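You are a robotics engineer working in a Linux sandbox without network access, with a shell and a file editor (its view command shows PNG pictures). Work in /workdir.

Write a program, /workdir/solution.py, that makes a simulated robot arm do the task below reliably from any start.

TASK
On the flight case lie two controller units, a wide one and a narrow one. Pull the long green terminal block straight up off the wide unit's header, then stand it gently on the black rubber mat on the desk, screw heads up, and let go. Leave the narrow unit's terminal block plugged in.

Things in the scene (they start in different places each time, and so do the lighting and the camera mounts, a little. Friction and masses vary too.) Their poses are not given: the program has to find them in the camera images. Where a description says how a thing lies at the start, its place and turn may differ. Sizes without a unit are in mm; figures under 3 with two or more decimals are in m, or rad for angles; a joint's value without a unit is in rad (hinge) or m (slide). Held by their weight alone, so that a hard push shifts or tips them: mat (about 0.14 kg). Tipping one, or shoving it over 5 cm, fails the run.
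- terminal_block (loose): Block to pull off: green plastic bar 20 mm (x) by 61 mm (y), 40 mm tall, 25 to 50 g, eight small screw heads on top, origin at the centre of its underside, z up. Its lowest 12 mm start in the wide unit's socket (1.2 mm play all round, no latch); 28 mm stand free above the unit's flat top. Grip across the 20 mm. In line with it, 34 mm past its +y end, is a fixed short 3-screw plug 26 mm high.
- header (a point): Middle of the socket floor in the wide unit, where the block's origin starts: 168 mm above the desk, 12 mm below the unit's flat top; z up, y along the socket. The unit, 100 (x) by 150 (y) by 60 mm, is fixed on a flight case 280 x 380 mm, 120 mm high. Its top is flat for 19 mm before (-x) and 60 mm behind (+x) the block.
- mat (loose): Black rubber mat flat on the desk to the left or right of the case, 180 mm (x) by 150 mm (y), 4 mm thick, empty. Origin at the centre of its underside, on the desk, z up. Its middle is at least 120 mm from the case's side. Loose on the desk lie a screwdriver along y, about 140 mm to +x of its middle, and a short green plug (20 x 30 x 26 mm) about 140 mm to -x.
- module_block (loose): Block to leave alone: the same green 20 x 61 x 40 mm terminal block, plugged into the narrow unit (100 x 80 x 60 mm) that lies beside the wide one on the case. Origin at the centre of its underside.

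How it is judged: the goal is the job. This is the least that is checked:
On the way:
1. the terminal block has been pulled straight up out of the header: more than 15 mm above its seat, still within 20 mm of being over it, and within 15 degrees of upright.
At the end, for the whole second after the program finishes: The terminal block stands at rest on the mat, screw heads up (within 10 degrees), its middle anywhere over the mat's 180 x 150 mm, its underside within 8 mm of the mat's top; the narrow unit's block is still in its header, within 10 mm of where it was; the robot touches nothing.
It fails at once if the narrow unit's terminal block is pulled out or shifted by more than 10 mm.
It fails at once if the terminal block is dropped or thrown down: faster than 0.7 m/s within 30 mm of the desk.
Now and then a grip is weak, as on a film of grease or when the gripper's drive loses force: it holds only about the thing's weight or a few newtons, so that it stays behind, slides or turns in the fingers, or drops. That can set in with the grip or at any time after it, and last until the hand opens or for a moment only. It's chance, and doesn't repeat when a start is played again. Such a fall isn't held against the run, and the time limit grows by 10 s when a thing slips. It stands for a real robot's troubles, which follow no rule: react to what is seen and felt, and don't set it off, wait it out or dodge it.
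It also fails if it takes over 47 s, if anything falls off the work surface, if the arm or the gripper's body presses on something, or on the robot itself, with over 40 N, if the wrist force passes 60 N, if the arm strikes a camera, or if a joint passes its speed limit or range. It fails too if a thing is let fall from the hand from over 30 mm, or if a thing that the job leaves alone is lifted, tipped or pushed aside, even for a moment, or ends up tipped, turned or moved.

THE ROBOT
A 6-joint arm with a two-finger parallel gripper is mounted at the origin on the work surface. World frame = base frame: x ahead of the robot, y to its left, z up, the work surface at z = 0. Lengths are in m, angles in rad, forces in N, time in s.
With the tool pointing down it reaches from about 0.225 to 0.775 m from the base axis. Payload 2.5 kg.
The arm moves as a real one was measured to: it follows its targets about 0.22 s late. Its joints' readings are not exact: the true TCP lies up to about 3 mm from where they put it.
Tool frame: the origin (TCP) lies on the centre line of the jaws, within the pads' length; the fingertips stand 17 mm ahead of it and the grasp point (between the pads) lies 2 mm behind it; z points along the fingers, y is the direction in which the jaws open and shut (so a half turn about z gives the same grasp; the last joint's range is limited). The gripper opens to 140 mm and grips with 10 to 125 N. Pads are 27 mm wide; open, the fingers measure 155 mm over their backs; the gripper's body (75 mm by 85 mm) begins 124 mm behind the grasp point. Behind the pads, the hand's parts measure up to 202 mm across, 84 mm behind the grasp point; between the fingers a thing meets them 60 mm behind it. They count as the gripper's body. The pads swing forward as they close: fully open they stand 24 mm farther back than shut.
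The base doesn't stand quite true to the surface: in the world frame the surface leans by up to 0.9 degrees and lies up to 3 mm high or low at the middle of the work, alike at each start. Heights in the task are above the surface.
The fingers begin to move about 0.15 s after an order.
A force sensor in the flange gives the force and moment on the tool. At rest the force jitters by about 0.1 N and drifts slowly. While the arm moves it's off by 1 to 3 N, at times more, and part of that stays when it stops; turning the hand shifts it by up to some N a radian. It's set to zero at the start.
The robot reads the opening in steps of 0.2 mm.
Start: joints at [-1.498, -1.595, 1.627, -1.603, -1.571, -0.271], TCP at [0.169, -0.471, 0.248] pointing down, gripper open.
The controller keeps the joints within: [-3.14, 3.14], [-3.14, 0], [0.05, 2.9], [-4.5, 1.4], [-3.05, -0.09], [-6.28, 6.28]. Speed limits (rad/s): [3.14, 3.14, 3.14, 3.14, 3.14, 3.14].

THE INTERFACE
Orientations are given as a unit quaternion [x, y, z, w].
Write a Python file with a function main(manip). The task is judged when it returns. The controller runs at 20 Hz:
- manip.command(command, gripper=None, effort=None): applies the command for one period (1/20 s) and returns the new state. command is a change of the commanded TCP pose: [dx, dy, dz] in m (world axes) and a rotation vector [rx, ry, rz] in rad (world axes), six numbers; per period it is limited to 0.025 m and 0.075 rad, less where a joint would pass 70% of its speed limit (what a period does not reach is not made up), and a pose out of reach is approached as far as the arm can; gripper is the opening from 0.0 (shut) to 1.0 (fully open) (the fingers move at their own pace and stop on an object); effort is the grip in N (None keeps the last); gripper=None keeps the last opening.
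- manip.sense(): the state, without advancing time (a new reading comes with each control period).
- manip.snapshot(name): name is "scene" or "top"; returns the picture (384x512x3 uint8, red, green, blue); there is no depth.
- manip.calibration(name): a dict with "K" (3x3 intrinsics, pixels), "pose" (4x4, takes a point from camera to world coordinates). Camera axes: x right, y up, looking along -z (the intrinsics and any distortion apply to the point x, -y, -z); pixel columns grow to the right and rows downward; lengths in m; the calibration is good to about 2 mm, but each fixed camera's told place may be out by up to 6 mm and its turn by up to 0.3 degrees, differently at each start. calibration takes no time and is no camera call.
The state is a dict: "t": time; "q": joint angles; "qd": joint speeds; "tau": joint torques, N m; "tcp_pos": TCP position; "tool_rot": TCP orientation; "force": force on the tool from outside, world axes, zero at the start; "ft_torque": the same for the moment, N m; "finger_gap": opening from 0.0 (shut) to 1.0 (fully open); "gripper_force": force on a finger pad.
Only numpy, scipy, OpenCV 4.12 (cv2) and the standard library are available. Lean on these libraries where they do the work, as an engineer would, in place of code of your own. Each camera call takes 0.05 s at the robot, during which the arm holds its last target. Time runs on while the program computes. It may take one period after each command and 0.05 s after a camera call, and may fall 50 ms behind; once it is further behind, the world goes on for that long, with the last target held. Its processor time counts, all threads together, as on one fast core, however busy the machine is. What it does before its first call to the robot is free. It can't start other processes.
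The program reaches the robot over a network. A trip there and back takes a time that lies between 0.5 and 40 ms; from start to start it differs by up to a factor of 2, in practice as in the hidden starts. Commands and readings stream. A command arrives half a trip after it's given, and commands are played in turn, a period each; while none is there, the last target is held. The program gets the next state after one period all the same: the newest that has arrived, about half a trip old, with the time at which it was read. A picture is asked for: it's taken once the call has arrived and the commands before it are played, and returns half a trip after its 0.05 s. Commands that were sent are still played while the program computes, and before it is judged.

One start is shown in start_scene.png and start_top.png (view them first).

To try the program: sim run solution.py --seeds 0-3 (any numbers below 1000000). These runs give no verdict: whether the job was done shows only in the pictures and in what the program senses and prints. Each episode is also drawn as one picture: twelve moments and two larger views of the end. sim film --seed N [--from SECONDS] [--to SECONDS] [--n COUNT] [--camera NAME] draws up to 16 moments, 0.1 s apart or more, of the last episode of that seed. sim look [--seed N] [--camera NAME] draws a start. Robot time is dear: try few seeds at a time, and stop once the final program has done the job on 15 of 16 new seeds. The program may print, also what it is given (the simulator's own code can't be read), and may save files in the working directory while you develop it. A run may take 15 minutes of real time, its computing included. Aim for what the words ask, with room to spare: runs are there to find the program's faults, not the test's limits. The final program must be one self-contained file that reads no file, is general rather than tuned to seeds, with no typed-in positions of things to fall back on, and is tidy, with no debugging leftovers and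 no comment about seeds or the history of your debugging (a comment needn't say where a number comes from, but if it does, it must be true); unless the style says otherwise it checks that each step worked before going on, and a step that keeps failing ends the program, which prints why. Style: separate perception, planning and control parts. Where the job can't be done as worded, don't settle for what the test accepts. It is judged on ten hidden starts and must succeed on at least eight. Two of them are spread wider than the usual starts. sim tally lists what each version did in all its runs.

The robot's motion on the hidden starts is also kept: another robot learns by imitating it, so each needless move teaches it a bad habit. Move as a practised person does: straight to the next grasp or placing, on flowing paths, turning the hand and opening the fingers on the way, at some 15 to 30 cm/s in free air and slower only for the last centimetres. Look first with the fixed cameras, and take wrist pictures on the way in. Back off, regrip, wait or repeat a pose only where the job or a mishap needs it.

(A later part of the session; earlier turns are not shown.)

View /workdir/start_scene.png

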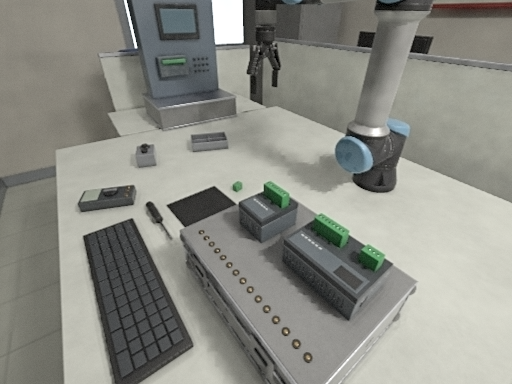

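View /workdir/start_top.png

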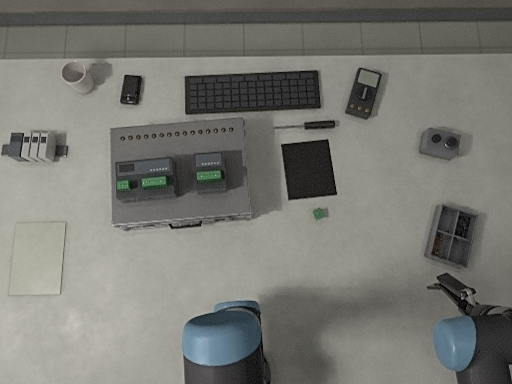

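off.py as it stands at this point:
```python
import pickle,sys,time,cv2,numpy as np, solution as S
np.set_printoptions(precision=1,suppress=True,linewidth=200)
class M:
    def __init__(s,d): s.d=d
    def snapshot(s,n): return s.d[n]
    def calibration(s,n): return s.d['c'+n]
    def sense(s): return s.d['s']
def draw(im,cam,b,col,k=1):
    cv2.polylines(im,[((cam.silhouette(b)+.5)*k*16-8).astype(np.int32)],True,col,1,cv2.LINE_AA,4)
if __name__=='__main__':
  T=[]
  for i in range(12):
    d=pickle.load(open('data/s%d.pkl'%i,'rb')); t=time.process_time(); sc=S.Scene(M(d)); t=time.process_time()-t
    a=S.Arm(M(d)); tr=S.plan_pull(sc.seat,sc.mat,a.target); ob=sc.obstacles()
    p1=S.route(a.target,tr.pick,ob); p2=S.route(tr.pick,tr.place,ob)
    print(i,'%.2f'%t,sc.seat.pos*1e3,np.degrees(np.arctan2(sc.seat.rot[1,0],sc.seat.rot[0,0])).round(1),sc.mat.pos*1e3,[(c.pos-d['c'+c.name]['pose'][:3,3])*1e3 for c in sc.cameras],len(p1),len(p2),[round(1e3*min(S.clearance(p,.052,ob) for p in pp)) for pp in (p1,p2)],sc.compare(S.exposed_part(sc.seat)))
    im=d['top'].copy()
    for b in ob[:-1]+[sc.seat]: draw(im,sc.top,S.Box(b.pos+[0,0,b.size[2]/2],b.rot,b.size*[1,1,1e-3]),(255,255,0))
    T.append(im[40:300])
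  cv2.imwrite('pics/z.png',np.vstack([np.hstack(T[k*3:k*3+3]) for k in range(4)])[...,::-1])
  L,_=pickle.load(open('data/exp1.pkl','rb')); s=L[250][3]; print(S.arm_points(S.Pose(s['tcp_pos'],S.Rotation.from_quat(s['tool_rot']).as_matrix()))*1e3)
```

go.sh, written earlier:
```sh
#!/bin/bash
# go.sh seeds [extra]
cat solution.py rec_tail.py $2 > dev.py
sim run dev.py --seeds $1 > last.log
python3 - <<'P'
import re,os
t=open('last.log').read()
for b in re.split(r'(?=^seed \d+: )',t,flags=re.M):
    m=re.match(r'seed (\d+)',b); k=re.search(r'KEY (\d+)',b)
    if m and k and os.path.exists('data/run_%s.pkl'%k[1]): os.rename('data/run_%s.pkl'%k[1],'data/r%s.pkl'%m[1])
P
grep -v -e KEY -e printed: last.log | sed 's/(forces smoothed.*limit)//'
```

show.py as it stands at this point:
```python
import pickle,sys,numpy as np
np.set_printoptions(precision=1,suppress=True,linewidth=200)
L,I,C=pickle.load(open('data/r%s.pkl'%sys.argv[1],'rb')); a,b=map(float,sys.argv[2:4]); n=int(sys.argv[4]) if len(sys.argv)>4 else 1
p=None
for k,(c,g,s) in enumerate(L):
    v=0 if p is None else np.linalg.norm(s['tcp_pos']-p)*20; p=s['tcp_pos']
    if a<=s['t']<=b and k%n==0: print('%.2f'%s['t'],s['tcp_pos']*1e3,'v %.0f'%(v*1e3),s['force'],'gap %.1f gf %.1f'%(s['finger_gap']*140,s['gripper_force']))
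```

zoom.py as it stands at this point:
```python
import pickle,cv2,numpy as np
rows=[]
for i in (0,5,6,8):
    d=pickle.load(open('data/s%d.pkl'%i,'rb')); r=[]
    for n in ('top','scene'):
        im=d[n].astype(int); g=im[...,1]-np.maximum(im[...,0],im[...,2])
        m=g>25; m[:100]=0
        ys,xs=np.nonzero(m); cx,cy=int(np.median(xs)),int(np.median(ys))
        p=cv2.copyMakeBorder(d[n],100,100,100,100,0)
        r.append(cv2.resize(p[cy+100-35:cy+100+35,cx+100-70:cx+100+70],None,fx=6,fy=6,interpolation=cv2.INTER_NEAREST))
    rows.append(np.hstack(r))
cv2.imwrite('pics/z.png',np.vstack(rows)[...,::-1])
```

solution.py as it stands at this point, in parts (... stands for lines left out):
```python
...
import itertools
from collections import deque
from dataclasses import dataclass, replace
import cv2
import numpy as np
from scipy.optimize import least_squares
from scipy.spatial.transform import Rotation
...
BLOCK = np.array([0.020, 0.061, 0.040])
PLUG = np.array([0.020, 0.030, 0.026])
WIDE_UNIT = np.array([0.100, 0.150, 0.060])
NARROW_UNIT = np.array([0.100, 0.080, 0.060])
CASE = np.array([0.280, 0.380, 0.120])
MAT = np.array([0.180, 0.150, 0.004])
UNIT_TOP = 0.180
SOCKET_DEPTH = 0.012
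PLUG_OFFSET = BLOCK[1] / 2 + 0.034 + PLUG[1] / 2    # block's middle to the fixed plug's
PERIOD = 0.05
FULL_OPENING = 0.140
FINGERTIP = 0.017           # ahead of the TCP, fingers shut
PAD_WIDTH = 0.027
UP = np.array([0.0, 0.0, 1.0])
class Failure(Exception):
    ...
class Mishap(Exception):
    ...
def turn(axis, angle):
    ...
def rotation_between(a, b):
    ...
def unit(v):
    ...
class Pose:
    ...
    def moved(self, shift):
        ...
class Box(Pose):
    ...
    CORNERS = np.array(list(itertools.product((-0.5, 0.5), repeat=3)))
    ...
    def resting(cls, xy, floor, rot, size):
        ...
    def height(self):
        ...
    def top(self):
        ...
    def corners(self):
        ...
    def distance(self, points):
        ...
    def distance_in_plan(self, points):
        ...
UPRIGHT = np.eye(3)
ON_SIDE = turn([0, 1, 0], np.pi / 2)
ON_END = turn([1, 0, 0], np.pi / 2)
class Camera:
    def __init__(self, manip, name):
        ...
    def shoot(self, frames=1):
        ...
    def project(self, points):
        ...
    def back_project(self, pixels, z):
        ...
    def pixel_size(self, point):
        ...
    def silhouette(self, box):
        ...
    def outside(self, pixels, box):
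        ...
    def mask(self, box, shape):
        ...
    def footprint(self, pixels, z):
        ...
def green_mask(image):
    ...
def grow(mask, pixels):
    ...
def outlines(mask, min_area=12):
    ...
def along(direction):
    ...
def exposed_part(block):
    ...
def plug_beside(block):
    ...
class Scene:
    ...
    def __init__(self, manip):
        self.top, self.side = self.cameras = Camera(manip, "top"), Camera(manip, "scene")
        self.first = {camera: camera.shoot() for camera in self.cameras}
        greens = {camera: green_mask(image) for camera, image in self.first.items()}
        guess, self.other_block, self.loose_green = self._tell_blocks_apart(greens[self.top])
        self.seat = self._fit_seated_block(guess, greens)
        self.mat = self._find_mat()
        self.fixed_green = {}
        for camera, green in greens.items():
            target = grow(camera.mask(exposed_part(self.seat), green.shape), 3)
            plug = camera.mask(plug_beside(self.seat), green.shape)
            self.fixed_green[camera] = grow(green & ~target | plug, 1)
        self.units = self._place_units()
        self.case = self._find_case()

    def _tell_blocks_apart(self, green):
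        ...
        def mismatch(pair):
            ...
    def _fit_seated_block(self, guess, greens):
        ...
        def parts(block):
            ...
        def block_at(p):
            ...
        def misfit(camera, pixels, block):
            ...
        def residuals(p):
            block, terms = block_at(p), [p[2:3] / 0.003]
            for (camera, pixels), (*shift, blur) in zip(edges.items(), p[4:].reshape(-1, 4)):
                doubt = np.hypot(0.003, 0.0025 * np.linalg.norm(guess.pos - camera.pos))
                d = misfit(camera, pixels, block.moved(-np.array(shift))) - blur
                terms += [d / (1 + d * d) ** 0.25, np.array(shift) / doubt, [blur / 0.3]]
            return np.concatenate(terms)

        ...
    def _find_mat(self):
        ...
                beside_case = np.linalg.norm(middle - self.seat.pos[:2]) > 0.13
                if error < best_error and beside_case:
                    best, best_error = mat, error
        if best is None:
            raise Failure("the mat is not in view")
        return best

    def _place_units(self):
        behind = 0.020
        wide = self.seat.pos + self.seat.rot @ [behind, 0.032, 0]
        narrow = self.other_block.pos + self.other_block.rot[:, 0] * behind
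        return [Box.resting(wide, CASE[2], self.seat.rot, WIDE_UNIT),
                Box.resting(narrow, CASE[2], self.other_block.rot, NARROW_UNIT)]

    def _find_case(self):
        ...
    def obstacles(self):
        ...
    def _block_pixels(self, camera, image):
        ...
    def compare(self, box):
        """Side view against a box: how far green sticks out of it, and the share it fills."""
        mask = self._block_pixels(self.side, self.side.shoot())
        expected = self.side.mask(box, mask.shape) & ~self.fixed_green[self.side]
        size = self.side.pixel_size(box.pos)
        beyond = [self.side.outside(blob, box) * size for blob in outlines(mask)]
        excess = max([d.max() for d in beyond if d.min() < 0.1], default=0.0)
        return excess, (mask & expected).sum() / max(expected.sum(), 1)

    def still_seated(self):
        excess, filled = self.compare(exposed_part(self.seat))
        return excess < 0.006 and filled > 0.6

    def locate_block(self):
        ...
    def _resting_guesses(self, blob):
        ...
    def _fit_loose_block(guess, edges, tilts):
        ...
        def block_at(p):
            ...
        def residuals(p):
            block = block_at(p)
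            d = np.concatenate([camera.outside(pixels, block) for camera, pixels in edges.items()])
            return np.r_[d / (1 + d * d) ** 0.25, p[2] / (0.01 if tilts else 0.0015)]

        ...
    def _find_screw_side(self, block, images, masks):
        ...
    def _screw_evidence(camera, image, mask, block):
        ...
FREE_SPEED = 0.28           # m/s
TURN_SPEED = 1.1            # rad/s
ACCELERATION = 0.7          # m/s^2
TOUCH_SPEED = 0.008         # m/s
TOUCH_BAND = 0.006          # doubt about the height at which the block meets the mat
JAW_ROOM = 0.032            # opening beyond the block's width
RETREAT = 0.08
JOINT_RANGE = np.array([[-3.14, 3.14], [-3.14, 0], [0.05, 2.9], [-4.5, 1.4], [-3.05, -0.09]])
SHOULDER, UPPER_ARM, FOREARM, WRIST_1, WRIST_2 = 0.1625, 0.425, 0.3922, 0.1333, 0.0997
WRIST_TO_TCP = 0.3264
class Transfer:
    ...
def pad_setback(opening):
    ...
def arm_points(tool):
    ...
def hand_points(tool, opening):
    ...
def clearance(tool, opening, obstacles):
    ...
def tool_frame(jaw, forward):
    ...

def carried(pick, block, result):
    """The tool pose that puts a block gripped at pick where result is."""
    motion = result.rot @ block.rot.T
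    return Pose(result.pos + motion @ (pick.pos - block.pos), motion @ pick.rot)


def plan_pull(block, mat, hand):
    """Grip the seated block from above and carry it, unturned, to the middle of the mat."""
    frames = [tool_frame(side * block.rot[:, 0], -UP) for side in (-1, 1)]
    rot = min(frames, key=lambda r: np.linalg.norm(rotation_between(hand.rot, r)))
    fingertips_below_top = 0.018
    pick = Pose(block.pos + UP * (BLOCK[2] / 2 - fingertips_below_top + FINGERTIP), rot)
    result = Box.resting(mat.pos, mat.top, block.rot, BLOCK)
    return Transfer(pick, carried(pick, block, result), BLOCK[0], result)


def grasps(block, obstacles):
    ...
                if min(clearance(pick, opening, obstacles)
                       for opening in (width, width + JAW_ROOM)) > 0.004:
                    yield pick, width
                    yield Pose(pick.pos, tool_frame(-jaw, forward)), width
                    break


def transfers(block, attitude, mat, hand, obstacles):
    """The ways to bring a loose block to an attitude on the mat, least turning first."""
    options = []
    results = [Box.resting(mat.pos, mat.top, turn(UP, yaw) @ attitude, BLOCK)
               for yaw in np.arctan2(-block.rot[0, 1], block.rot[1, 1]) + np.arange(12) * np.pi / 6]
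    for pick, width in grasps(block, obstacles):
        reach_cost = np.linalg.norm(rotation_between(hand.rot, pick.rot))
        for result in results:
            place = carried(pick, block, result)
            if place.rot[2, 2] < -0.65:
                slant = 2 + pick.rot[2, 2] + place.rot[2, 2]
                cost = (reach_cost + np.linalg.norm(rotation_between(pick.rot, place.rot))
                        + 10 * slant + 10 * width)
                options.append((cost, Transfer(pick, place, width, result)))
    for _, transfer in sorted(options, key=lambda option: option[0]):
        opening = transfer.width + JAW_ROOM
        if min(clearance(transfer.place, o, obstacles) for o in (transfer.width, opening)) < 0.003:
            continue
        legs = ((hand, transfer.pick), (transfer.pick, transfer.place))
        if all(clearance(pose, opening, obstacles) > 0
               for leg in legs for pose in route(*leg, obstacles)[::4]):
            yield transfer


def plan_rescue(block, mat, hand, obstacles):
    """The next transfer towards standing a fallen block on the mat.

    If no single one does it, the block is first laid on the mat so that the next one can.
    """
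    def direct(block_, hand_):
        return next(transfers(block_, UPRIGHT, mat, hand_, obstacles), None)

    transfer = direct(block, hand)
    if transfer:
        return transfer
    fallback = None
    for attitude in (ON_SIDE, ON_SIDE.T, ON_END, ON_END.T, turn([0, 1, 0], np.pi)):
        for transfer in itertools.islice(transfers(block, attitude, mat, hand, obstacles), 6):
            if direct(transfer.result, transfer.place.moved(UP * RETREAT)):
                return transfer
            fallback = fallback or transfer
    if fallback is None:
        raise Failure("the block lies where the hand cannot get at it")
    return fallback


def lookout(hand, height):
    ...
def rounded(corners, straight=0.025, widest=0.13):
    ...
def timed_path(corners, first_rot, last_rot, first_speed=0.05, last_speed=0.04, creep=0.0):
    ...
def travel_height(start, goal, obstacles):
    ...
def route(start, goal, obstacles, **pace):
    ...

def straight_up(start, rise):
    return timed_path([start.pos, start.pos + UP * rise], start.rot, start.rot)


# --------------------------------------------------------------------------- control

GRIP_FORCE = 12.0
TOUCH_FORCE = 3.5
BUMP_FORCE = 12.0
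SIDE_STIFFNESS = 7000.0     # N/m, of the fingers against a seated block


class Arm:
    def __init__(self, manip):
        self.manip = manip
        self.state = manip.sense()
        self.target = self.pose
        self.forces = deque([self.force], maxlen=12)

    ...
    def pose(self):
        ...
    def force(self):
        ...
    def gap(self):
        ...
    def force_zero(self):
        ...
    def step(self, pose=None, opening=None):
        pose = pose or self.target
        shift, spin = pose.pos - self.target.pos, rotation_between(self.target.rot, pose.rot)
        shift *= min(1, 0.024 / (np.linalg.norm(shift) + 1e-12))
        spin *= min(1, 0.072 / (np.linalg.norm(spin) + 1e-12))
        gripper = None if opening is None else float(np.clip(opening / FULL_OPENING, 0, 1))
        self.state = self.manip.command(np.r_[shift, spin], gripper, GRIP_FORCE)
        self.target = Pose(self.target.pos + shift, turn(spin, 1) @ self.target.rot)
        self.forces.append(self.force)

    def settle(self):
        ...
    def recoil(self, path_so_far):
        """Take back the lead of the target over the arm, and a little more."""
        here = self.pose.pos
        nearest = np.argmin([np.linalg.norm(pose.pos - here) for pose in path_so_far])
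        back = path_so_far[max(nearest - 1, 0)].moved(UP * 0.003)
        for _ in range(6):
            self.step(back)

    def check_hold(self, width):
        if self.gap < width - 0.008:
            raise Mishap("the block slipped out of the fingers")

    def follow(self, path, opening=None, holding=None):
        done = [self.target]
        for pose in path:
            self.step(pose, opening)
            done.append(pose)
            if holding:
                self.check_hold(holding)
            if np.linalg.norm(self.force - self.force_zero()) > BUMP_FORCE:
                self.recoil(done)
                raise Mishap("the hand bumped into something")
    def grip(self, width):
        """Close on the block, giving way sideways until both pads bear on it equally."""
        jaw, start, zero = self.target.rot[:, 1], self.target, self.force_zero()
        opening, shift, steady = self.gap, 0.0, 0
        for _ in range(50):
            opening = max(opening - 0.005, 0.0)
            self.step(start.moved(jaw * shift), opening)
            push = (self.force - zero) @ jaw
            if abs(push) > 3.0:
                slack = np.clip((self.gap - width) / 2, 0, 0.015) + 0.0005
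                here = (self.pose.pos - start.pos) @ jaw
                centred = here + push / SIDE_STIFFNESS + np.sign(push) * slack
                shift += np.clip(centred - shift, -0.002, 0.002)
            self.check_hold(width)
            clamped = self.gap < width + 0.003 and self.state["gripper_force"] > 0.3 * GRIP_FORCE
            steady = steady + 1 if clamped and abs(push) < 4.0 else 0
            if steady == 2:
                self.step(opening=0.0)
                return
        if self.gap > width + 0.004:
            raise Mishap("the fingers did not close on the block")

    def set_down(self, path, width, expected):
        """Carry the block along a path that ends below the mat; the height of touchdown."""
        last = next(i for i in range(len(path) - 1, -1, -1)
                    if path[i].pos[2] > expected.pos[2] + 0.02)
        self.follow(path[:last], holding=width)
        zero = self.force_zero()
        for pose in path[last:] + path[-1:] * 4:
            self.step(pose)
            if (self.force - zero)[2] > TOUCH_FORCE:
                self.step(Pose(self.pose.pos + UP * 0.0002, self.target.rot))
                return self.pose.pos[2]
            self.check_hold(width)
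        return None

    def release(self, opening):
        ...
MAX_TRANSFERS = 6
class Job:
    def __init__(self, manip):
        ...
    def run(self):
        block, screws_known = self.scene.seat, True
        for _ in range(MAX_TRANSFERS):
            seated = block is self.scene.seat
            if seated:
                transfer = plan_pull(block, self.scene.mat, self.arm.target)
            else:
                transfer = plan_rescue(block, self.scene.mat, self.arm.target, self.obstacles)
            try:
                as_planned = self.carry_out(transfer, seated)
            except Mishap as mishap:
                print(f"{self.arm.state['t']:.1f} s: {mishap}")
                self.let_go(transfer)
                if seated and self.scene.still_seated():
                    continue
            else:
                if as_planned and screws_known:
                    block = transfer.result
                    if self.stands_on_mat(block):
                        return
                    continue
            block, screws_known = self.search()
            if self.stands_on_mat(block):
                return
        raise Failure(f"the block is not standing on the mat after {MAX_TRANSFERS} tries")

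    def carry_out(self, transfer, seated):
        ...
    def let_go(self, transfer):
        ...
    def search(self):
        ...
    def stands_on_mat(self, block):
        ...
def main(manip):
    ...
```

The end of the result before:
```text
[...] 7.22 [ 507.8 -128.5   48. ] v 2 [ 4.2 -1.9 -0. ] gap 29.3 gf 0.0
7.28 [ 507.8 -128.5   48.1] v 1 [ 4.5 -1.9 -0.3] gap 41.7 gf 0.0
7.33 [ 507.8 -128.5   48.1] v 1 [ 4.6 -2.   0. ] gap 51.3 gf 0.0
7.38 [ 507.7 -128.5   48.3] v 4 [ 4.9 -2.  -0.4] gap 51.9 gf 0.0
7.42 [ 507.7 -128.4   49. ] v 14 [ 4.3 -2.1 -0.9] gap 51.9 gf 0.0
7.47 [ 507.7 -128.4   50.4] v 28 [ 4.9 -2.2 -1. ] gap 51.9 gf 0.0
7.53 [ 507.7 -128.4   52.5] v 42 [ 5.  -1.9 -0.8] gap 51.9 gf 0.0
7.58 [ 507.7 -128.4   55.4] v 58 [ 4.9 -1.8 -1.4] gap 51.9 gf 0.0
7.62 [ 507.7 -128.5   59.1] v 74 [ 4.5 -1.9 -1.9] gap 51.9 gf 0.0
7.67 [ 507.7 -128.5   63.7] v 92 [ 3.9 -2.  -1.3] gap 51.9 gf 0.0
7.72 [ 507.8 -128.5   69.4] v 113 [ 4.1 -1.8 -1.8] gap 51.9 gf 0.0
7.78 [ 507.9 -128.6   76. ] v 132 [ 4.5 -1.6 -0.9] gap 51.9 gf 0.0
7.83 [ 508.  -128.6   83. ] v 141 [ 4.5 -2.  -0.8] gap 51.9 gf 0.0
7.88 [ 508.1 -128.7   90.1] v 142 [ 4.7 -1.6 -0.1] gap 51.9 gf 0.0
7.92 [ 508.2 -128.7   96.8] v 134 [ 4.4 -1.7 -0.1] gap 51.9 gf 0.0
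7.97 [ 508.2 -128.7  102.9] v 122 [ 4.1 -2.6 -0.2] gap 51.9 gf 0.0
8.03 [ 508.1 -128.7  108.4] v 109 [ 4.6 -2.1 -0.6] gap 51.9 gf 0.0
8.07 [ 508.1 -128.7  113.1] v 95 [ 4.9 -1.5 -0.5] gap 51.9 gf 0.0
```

```bash
cd /workdir; python3 show.py 1 3 9.2 3; sim film --seed 1 --from 3 --to 10.8 --n 12 --camera scene
```

View /workdir/pics/film_22_1.png

```text
3.08 [ 516.6 -101.1  207.6] v 10 [-1.  -0.3  0.5] gap 32.2 gf 0.0
3.23 [ 516.7 -101.1  207.1] v 2 [-0.9 -0.   4.2] gap 19.4 gf 12.9
3.38 [ 516.7 -101.1  207. ] v 1 [-1.   0.   1.7] gap 19.4 gf 12.7
3.52 [ 516.6 -101.   209. ] v 28 [-0.7  0.1 -0.9] gap 19.5 gf 8.4
3.67 [ 516.6 -101.   218.2] v 79 [-1.3 -0.4 -1.7] gap 19.7 gf 7.8
3.83 [517.4 -98.2 234.4] v 122 [-0.7 -1.3 -1.4] gap 19.7 gf 7.8
3.98 [520.8 -82.  250.8] v 181 [-2.  -1.4 -1.3] gap 19.7 gf 7.8
4.12 [527.  -50.9 262.1] v 242 [-1.3 -1.6  0.1] gap 19.7 gf 7.8
4.28 [534.3 -13.  267.8] v 267 [-0.1 -0.5 -0.1] gap 19.7 gf 7.8
4.42 [541.9  27.1 269.9] v 275 [-0.9 -1.9  0.7] gap 19.7 gf 7.8
4.58 [549.6  67.8 270.6] v 277 [ 0.2 -0.8  0.8] gap 19.7 gf 7.8
4.72 [557.3 108.7 270.8] v 277 [-0.5 -0.9  0.2] gap 19.7 gf 7.8
4.88 [565.  149.7 270.9] v 278 [-0.3 -0.6  0.2] gap 19.7 gf 7.8
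5.03 [572.7 190.5 269.1] v 277 [-0.9 -0.9  0.1] gap 19.7 gf 7.8
5.17 [580.1 229.8 260.5] v 270 [-1.1 -1.   0.5] gap 19.7 gf 7.8
5.33 [586.3 263.5 241.2] v 260 [-1.6 -0.1  1.1] gap 19.7 gf 7.8
5.47 [590.6 287.4 211. ] v 262 [-0.8  0.2  0.2] gap 19.7 gf 7.8
5.62 [593.1 300.4 173.4] v 269 [-1.3  0.6  0.4] gap 19.7 gf 7.8
5.78 [593.9 305.1 133.7] v 261 [-1.   0.6 -0.7] gap 19.7 gf 7.8
5.92 [593.7 306.3 100.3] v 199 [-1.5  0.5 -1.4] gap 19.7 gf 7.8
6.08 [593.4 306.5  77.9] v 127 [-0.5 -0.7  0.3] gap 19.7 gf 7.8
6.22 [593.2 306.5  64.4] v 74 [-1.   0.4 -0.1] gap 19.7 gf 7.8
6.38 [593.2 306.6  56.8] v 41 [-1.4 -0.2 -0.3] gap 19.7 gf 7.8
6.53 [593.1 306.5  52.4] v 23 [-0.1 -0.7 -0. ] gap 19.7 gf 7.8
6.67 [593.1 306.6  49.9] v 14 [-0.6 -0.2  0.1] gap 19.7 gf 7.8
6.83 [593.1 306.6  48.4] v 10 [-0.7  0.1  0.3] gap 19.7 gf 7.8
6.97 [593.1 306.6  47.1] v 8 [-0.6  0.   0.3] gap 19.7 gf 7.8
7.12 [593.1 306.6  45.8] v 8 [-0.6 -0.3  0.5] gap 19.7 gf 7.8
7.28 [593.1 306.6  44.6] v 8 [-0.7 -0.7 -0. ] gap 19.7 gf 7.8
7.42 [593.1 306.6  43.4] v 8 [-1.3 -0.6  0.2] gap 19.7 gf 7.8
7.58 [593.1 306.6  42.2] v 8 [-1.1 -0.4  0.4] gap 19.7 gf 7.8
7.72 [593.1 306.6  41.1] v 8 [-0.4 -0.4  0.3] gap 19.7 gf 7.8
7.88 [593.1 306.6  39.9] v 8 [-0.8 -0.4  1.2] gap 19.7 gf 7.8
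8.03 [593.1 306.6  38.8] v 8 [-1.  -0.4  1.4] gap 19.7 gf 7.8
8.18 [593.1 306.6  37.6] v 8 [-0.8 -0.2  1.7] gap 19.7 gf 7.8
8.32 [593.1 306.6  36.4] v 8 [-1.1 -0.3  1.5] gap 19.7 gf 7.8
8.47 [593.1 306.6  35.5] v 4 [-1.1 -0.4  1.1] gap 19.7 gf 7.8
8.62 [593.1 306.6  35.2] v 1 [-1.1 -0.5  1.4] gap 19.7 gf 7.8
8.78 [593.1 306.6  35. ] v 0 [-1.1 -0.3  0.3] gap 51.3 gf 0.0
8.93 [593.  306.5  37.1] v 27 [-1.3 -0.3 -0.5] gap 51.9 gf 0.0
9.07 [593.  306.5  45.8] v 74 [-0.9 -0.9 -1.1] gap 51.9 gf 0.0
picture: /workdir/pics/part_0_1.png
```

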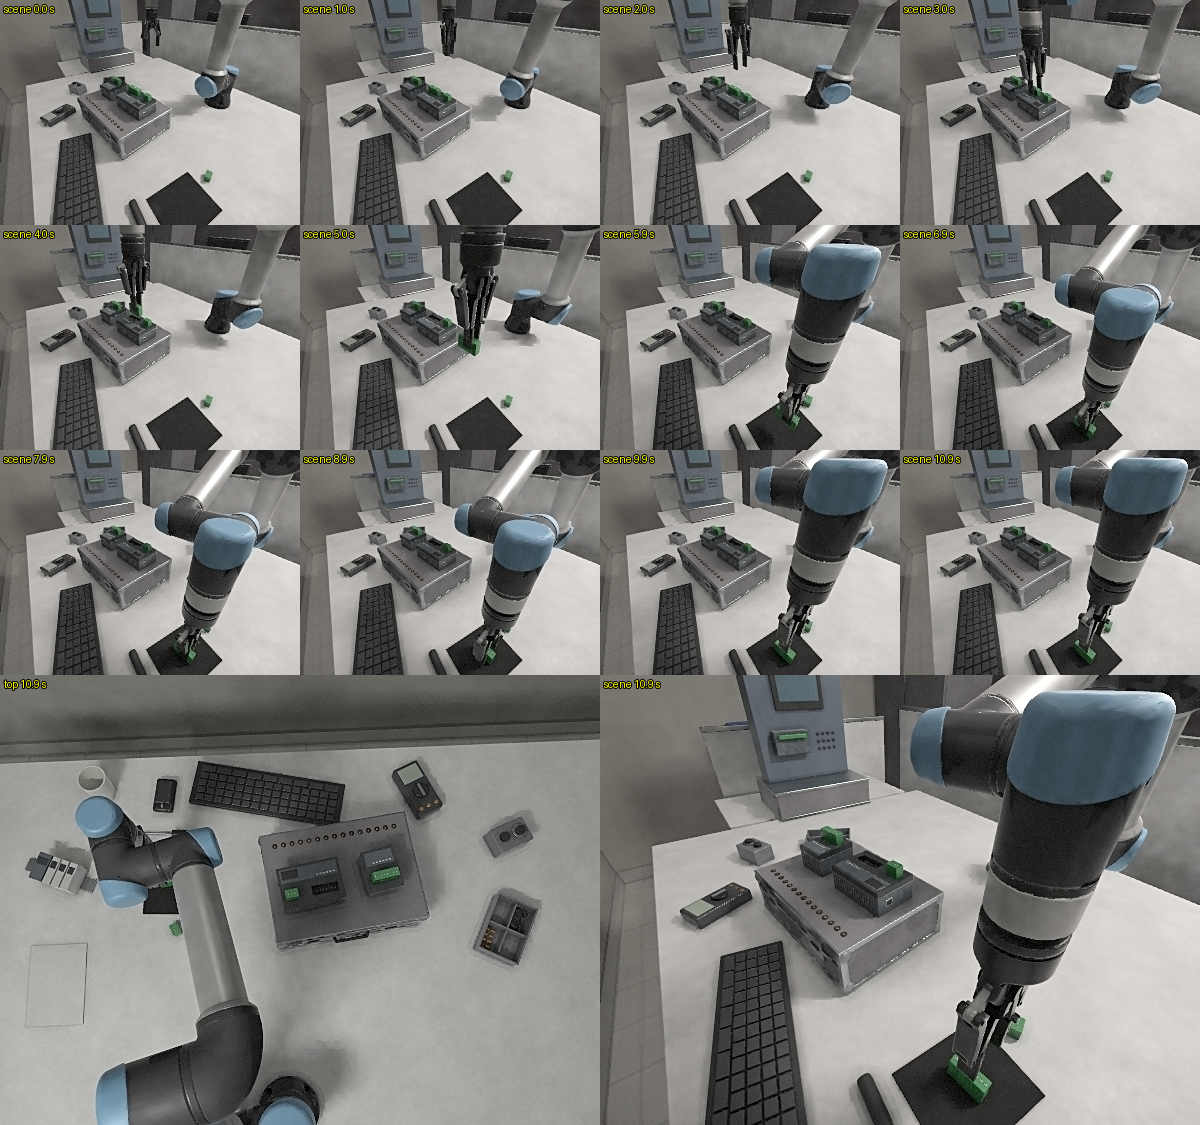

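```bash
cd /workdir; python3 - <<'E'
t=open('solution.py').read()
def rep(a,b):
    global t
    assert t.count(a)==1,a
    t=t.replace(a,b)
rep("[p[2:3] / 0.003]","[p[2:3] / 0.002]")
rep("""        self.units = self._place_units()
""","""        self.spot = self._choose_spot()
        self.units = self._place_units()
""")
rep("""    def _place_units(self):""","""    def _choose_spot(self):
        \"\"\"The mat's middle, drawn in if it is close to the side camera or to full reach.\"\"\"
        middle = self.mat.pos[:2]
        crowding = max(0.23 - np.linalg.norm(middle - self.side.pos[:2]),
                       np.linalg.norm(middle) - 0.70)
        return middle - self.mat.rot[:2, 0] * np.clip(crowding, 0, 0.05)

    def _place_units(self):""")
rep("def plan_pull(block, mat, hand):","def plan_pull(block, spot, hand):")
rep("""carry it, unturned, to the middle of the mat""","carry it, unturned, to the spot on the mat")
rep("""    result = Box.resting(mat.pos, mat.top, block.rot, BLOCK)
    return""","""    desk = block.top - BLOCK[2] + SOCKET_DEPTH - UNIT_TOP
    result = Box.resting(spot, desk + MAT[2], block.rot, BLOCK)
    return""")
rep("def transfers(block, attitude, mat, hand","def transfers(block, attitude, spot, hand")
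rep("Box.resting(mat.pos, mat.top, turn(UP, yaw)","Box.resting(spot, MAT[2], turn(UP, yaw)")
rep("def plan_rescue(block, mat,","def plan_rescue(block, spot,")
rep("UPRIGHT, mat, hand_","UPRIGHT, spot, hand_")
rep("attitude, mat, hand, obstacles), 6","attitude, spot, hand, obstacles), 6")
t=t.replace("(block, self.scene.mat, self.arm","(block, self.scene.spot, self.arm")
rep("[self.side.outside(blob, box) * size for","[(self.side.outside(blob, box) - 1.5) * size for")
rep("excess < 0.006 and filled","excess < 0.005 and filled")
rep("""        self.forces = deque""","""        self.effort = GRIP_FORCE
        self.forces = deque""")
rep("gripper, GRIP_FORCE)","gripper, self.effort)")
rep("GRIP_FORCE = 12.0\n","GRIP_FORCE = 12.0           # light, so that a block that meets something slides in the pads\nFIRM_GRIP_FORCE = 40.0\n")
rep("""    def check_hold(self, width):
        if self.gap < width - 0.008:
            raise Mishap("the block slipped out of the fingers")
""","""    def check_hold(self, width):
        \"\"\"Notice a lost block, and squeeze harder for as long as the grip feels weak.\"\"\"
        if self.gap < width - 0.008:
            raise Mishap("the block slipped out of the fingers")
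        if self.state["gripper_force"] < 0.75 * GRIP_FORCE:
            self.effort = FIRM_GRIP_FORCE
        elif self.state["gripper_force"] > 0.9 * FIRM_GRIP_FORCE:
            self.effort = GRIP_FORCE
""")
rep("""            self.check_hold(width)
            clamped""","""            if self.gap < width - 0.008:
                raise Mishap("the fingers closed on nothing")
            clamped""")
rep("""        opening, shift, steady = self.gap, 0.0, 0
""","""        opening, shift, steady = self.gap, 0.0, 0
        self.effort = GRIP_FORCE
""")
rep("""for camera, pixels in edges.items()])
            return""","""for camera, pixels in edges.items()])
            d -= 0.5        # colour bleeds past the true edge
            return""")
open('solution.py','w').write(t)
E
cat > drop.py <<'E'
def HOOK():
    import random
    st={'t0':None,'done':False,'n':0}
    def h(r,g):
        if not r.L: return g
        s=r.L[-1][2]
        if st['t0'] is None and s['gripper_force']>5:
            st['t0']=s['t']; st['d']=DELAYS[int(r.I[0][2].astype(int).sum())%len(DELAYS)]
        if st['t0'] and not st['done'] and s['t']>st['t0']+st['d']:
            st['n']+=1
            if st['n']==1: print('   DROP after',st['d'],s['tcp_pos']*1e3)
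            if st['n']<5: return 24/140
            st['done']=True; return 0.
        return g
    return h
DELAYS=[.3,.6,.9,1.3,1.7,2.0]
E
./go.sh 2-4 drop.py
```

```text
seed 2: ran (17.67 s, 0.12 s of it while the program computed)
  peaks : {'wrist_N': 6.42, 'joint_speed': 0.65}
       grip t=4.6 gap=19.4
       DROP after 1.7 [538.5  29.7 273. ]
    6.6 s: the block slipped out of the fingers
       compare excess 0.0 filled 0.00
       locate_block [466.9  -6.2  10. ] x[ 0. -0. -1.] y[1.  0.1 0. ] z[ 0.1 -1.   0. ] False
       grip t=10.2 gap=60.3
       set_down t=14.9 dz=None
       compare excess 7.3 filled 0.86
       carry_out True trim [-1.4  0.2  0. ]
       locate_block [ 550.  -175.3   23. ] x[ 0.6 -0.8  0. ] y[0.8 0.6 0. ] z[0. 0. 1.] False
    done: the block stands on the mat
seed 3: ran (17.82 s, 0.23 s of it while the program computed)
  peaks : {'wrist_N': 21.01, 'joint_speed': 0.35}
       grip t=2.7 gap=19.4
    3.2 s: the block slipped out of the fingers
       DROP after 0.6 [ 406.8 -224.3  241. ]
       compare excess 5.2 filled 0.99
       locate_block None
       locate_block [ 405.6 -230.1  196.1] x[ 1.  -0.1  0. ] y[0.1 1.  0. ] z[0. 0. 1.] False
       grip t=8.7 gap=19.4
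       set_down t=12.7 dz=5.1
       compare excess 2.1 filled 0.93
       carry_out True trim [0. 0. 0.]
       locate_block None
       locate_block [456.4 292.5  24.5] x[ 1.  -0.1  0. ] y[0.1 1.  0. ] z[0. 0. 1.] False
    done: the block stands on the mat
seed 4: ran (13.32 s, 0.06 s of it while the program computed)
  peaks : {'wrist_N': 19.39, 'joint_speed': 0.34}
       grip t=4.2 gap=19.5
       DROP after 0.3 [469.6 176.2 208.1]
    4.7 s: the block slipped out of the fingers
       compare excess -2.0 filled 0.88
       grip t=6.7 gap=19.4
       set_down t=10.9 dz=2.5
       compare excess 0.2 filled 0.71
       carry_out True trim [ 3.2 -0.3  0. ]
    done: the block stands on the mat
seed 2 drawn, picture: /workdir/pics/film_25_2.png
seed 3 drawn, picture: /workdir/pics/film_25_3.png
seed 4 drawn, picture: /workdir/pics/film_25_4.png
3 run
```

```bash
cd /workdir; python3 show.py 2 9 16 4; cat > looks.py <<'E'
import pickle,sys,cv2,numpy as np, solution as S
from off import draw
np.set_printoptions(precision=2,suppress=True,linewidth=200)
class M:
    def __init__(s,I,C): s.I=I; s.C=C; s.k=0
    def snapshot(s,n):
        assert s.I[s.k][1]==n; s.k+=1; return s.I[s.k-1][2]
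    def calibration(s,n): return s.C[n]
def each(seed):
    L,I,C=pickle.load(open('data/r%s.pkl'%seed,'rb')); m=M(I,C); sc=S.Scene(m)
    while m.k<len(I):
        if I[m.k][1]!='top': m.k+=1; continue
        k=m.k; r=sc.locate_block()
        yield sc,r,[np.mean([x[2] for x in I[k:m.k] if x[1]==n],0).astype(np.uint8) for n in('top','scene')],I[k][0]
if __name__=='__main__':
  T=[]
  for seed in sys.argv[1:]:
    for sc,r,ims,t in each(seed):
        print(seed,round(t,1),r and (r[0].pos*1e3,r[0].rot[:,2],r[1]))
        if not r: continue
        for cam,im in zip(sc.cameras,ims):
            im=cv2.resize(im,None,fx=6,fy=6,interpolation=cv2.INTER_CUBIC); 
            for p in cam.silhouette(r[0]): cv2.circle(im,tuple(((p+.5)*6).astype(int)),2,(255,255,0),-1)
            a,b=cam.project(r[0].pos+np.outer([.03,.04],r[0].rot[:,2])); cv2.line(im,tuple(((a+.5)*6).astype(int)),tuple(((b+.5)*6).astype(int)),(255,0,0))
            c=cam.project(r[0].pos).astype(int);im=cv2.copyMakeBorder(im,130,130,130,130,0); x=im[c[1]*6:c[1]*6+260,c[0]*6:c[0]*6+260].copy(); cv2.putText(x,'%s %.0f'%(seed,t),(2,14),0,.5,(255,255,0)); T.append(x)
  while len(T)%6: T.append(T[0]*0)
  cv2.imwrite('pics/z.png',np.vstack([np.hstack(T[k:k+6]) for k in range(0,len(T),6)])[...,::-1])
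E
python3 looks.py 2 3
```

View /workdir/pics/z.png

View /workdir/pics/film_25_2.png

```text
9.05 [467.7 -20.3  54.4] v 123 [-0.1 -1.3 -1.4] gap 93.0 gf 0.0
9.25 [467.2 -19.5  38.2] v 60 [ 0.2 -0.6 -1.9] gap 93.0 gf 0.0
9.45 [467.1 -19.4  30.3] v 29 [-0.4 -1.  -1.2] gap 93.0 gf 0.0
9.65 [467.1 -19.3  26.2] v 18 [-0.  -1.1 -0.7] gap 93.0 gf 0.0
9.85 [467.  -19.3  24. ] v 6 [-0.4 -0.8 -1.2] gap 83.2 gf 0.0
10.05 [467.1 -19.3  23.5] v 1 [-0.2 -1.  -1.1] gap 63.2 gf 0.0
10.25 [467.1 -19.3  23.6] v 0 [-0.8 -1.1  1.6] gap 60.3 gf 13.3
10.45 [467.  -19.3  28. ] v 45 [-0.3 -0.8 -2.7] gap 60.3 gf 13.0
10.65 [467.1 -19.4  46.2] v 123 [ 0.5 -0.5 -3.4] gap 60.3 gf 13.0
10.85 [468.5 -22.   83.3] v 217 [-0.5 -1.7 -2.2] gap 60.3 gf 13.0
11.05 [472.2 -29.6 124.2] v 194 [-0.   0.2  0.1] gap 60.3 gf 13.0
11.25 [478.9 -43.6 154.4] v 159 [-1.  -0.3 -0.6] gap 60.3 gf 13.0
11.45 [489.3 -64.3 172.8] v 146 [-0.   0.1  0.6] gap 60.3 gf 13.0
11.65 [502.3 -89.2 180. ] v 148 [-0.1 -0.3  0.2] gap 60.3 gf 13.0
11.85 [ 516.9 -116.   176.7] v 159 [ 0.3 -0.3  1.7] gap 60.3 gf 12.5
12.05 [ 531.9 -141.4  158.7] v 188 [-0.2  0.8  1.4] gap 60.3 gf 12.5
12.25 [ 542.6 -159.1  122.4] v 220 [ 0.6  0.8 -0. ] gap 60.3 gf 12.5
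12.45 [ 543.7 -165.6   86.3] v 154 [-0.3  1.5  0.4] gap 60.3 gf 12.5
12.65 [ 543.1 -167.1   64.7] v 84 [-0.6  1.   1. ] gap 60.3 gf 12.5
12.85 [ 542.9 -167.3   53.7] v 42 [-0.8  1.6  1.4] gap 60.3 gf 12.5
13.05 [ 542.8 -167.4   48.5] v 20 [0.  1.7 0.6] gap 60.3 gf 12.5
13.25 [ 542.8 -167.4   45.9] v 10 [-0.8  1.5  1.4] gap 60.3 gf 12.5
13.45 [ 542.8 -167.4   44.1] v 8 [-1.   0.9  1. ] gap 60.3 gf 12.5
13.65 [ 542.8 -167.4   42.5] v 8 [-0.1  1.5  1. ] gap 60.3 gf 12.5
13.85 [ 542.8 -167.4   40.9] v 8 [-0.1  0.9  0.7] gap 60.3 gf 12.5
14.05 [ 542.8 -167.4   39.4] v 7 [0.2 2.  1.8] gap 60.3 gf 12.6
14.25 [ 542.9 -167.4   37.9] v 8 [0.1 2.  2.1] gap 60.3 gf 12.5
14.45 [ 542.9 -167.4   36.4] v 8 [-0.   2.   2.3] gap 60.4 gf 12.5
14.65 [ 542.9 -167.4   34.8] v 8 [0.2 2.  2.6] gap 60.4 gf 12.5
14.85 [ 542.9 -167.4   33.2] v 8 [-0.3  1.9  2. ] gap 60.4 gf 12.5
15.05 [ 542.9 -167.4   32.4] v 2 [-0.1  2.2  2.3] gap 60.4 gf 12.5
15.25 [ 542.8 -167.4   32.1] v 0 [-0.7  1.5  1.1] gap 92.4 gf 0.0
15.45 [ 542.8 -167.4   36.3] v 42 [-0.5  1.2  1.1] gap 93.0 gf 0.0
15.65 [ 542.9 -167.5   53.1] v 112 [-0.3  1.7 -0.1] gap 93.0 gf 0.0
15.85 [ 543.3 -167.6   80.6] v 134 [-0.6  1.7  1.6] gap 93.0 gf 0.0
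2 7.1 (array([466.87,  -6.22,  10.03]), array([ 0.12, -0.99,  0.  ]), False)
2 16.1 (array([ 549.97, -175.26,   22.97]), array([0., 0., 1.]), False)
3 3.8 None
3 5.6 (array([ 405.6 , -230.13,  196.13]), array([0., 0., 1.]), False)
3 13.8 None
3 16.2 (array([456.38, 292.51,  24.47]), array([0., 0., 1.]), False)
```

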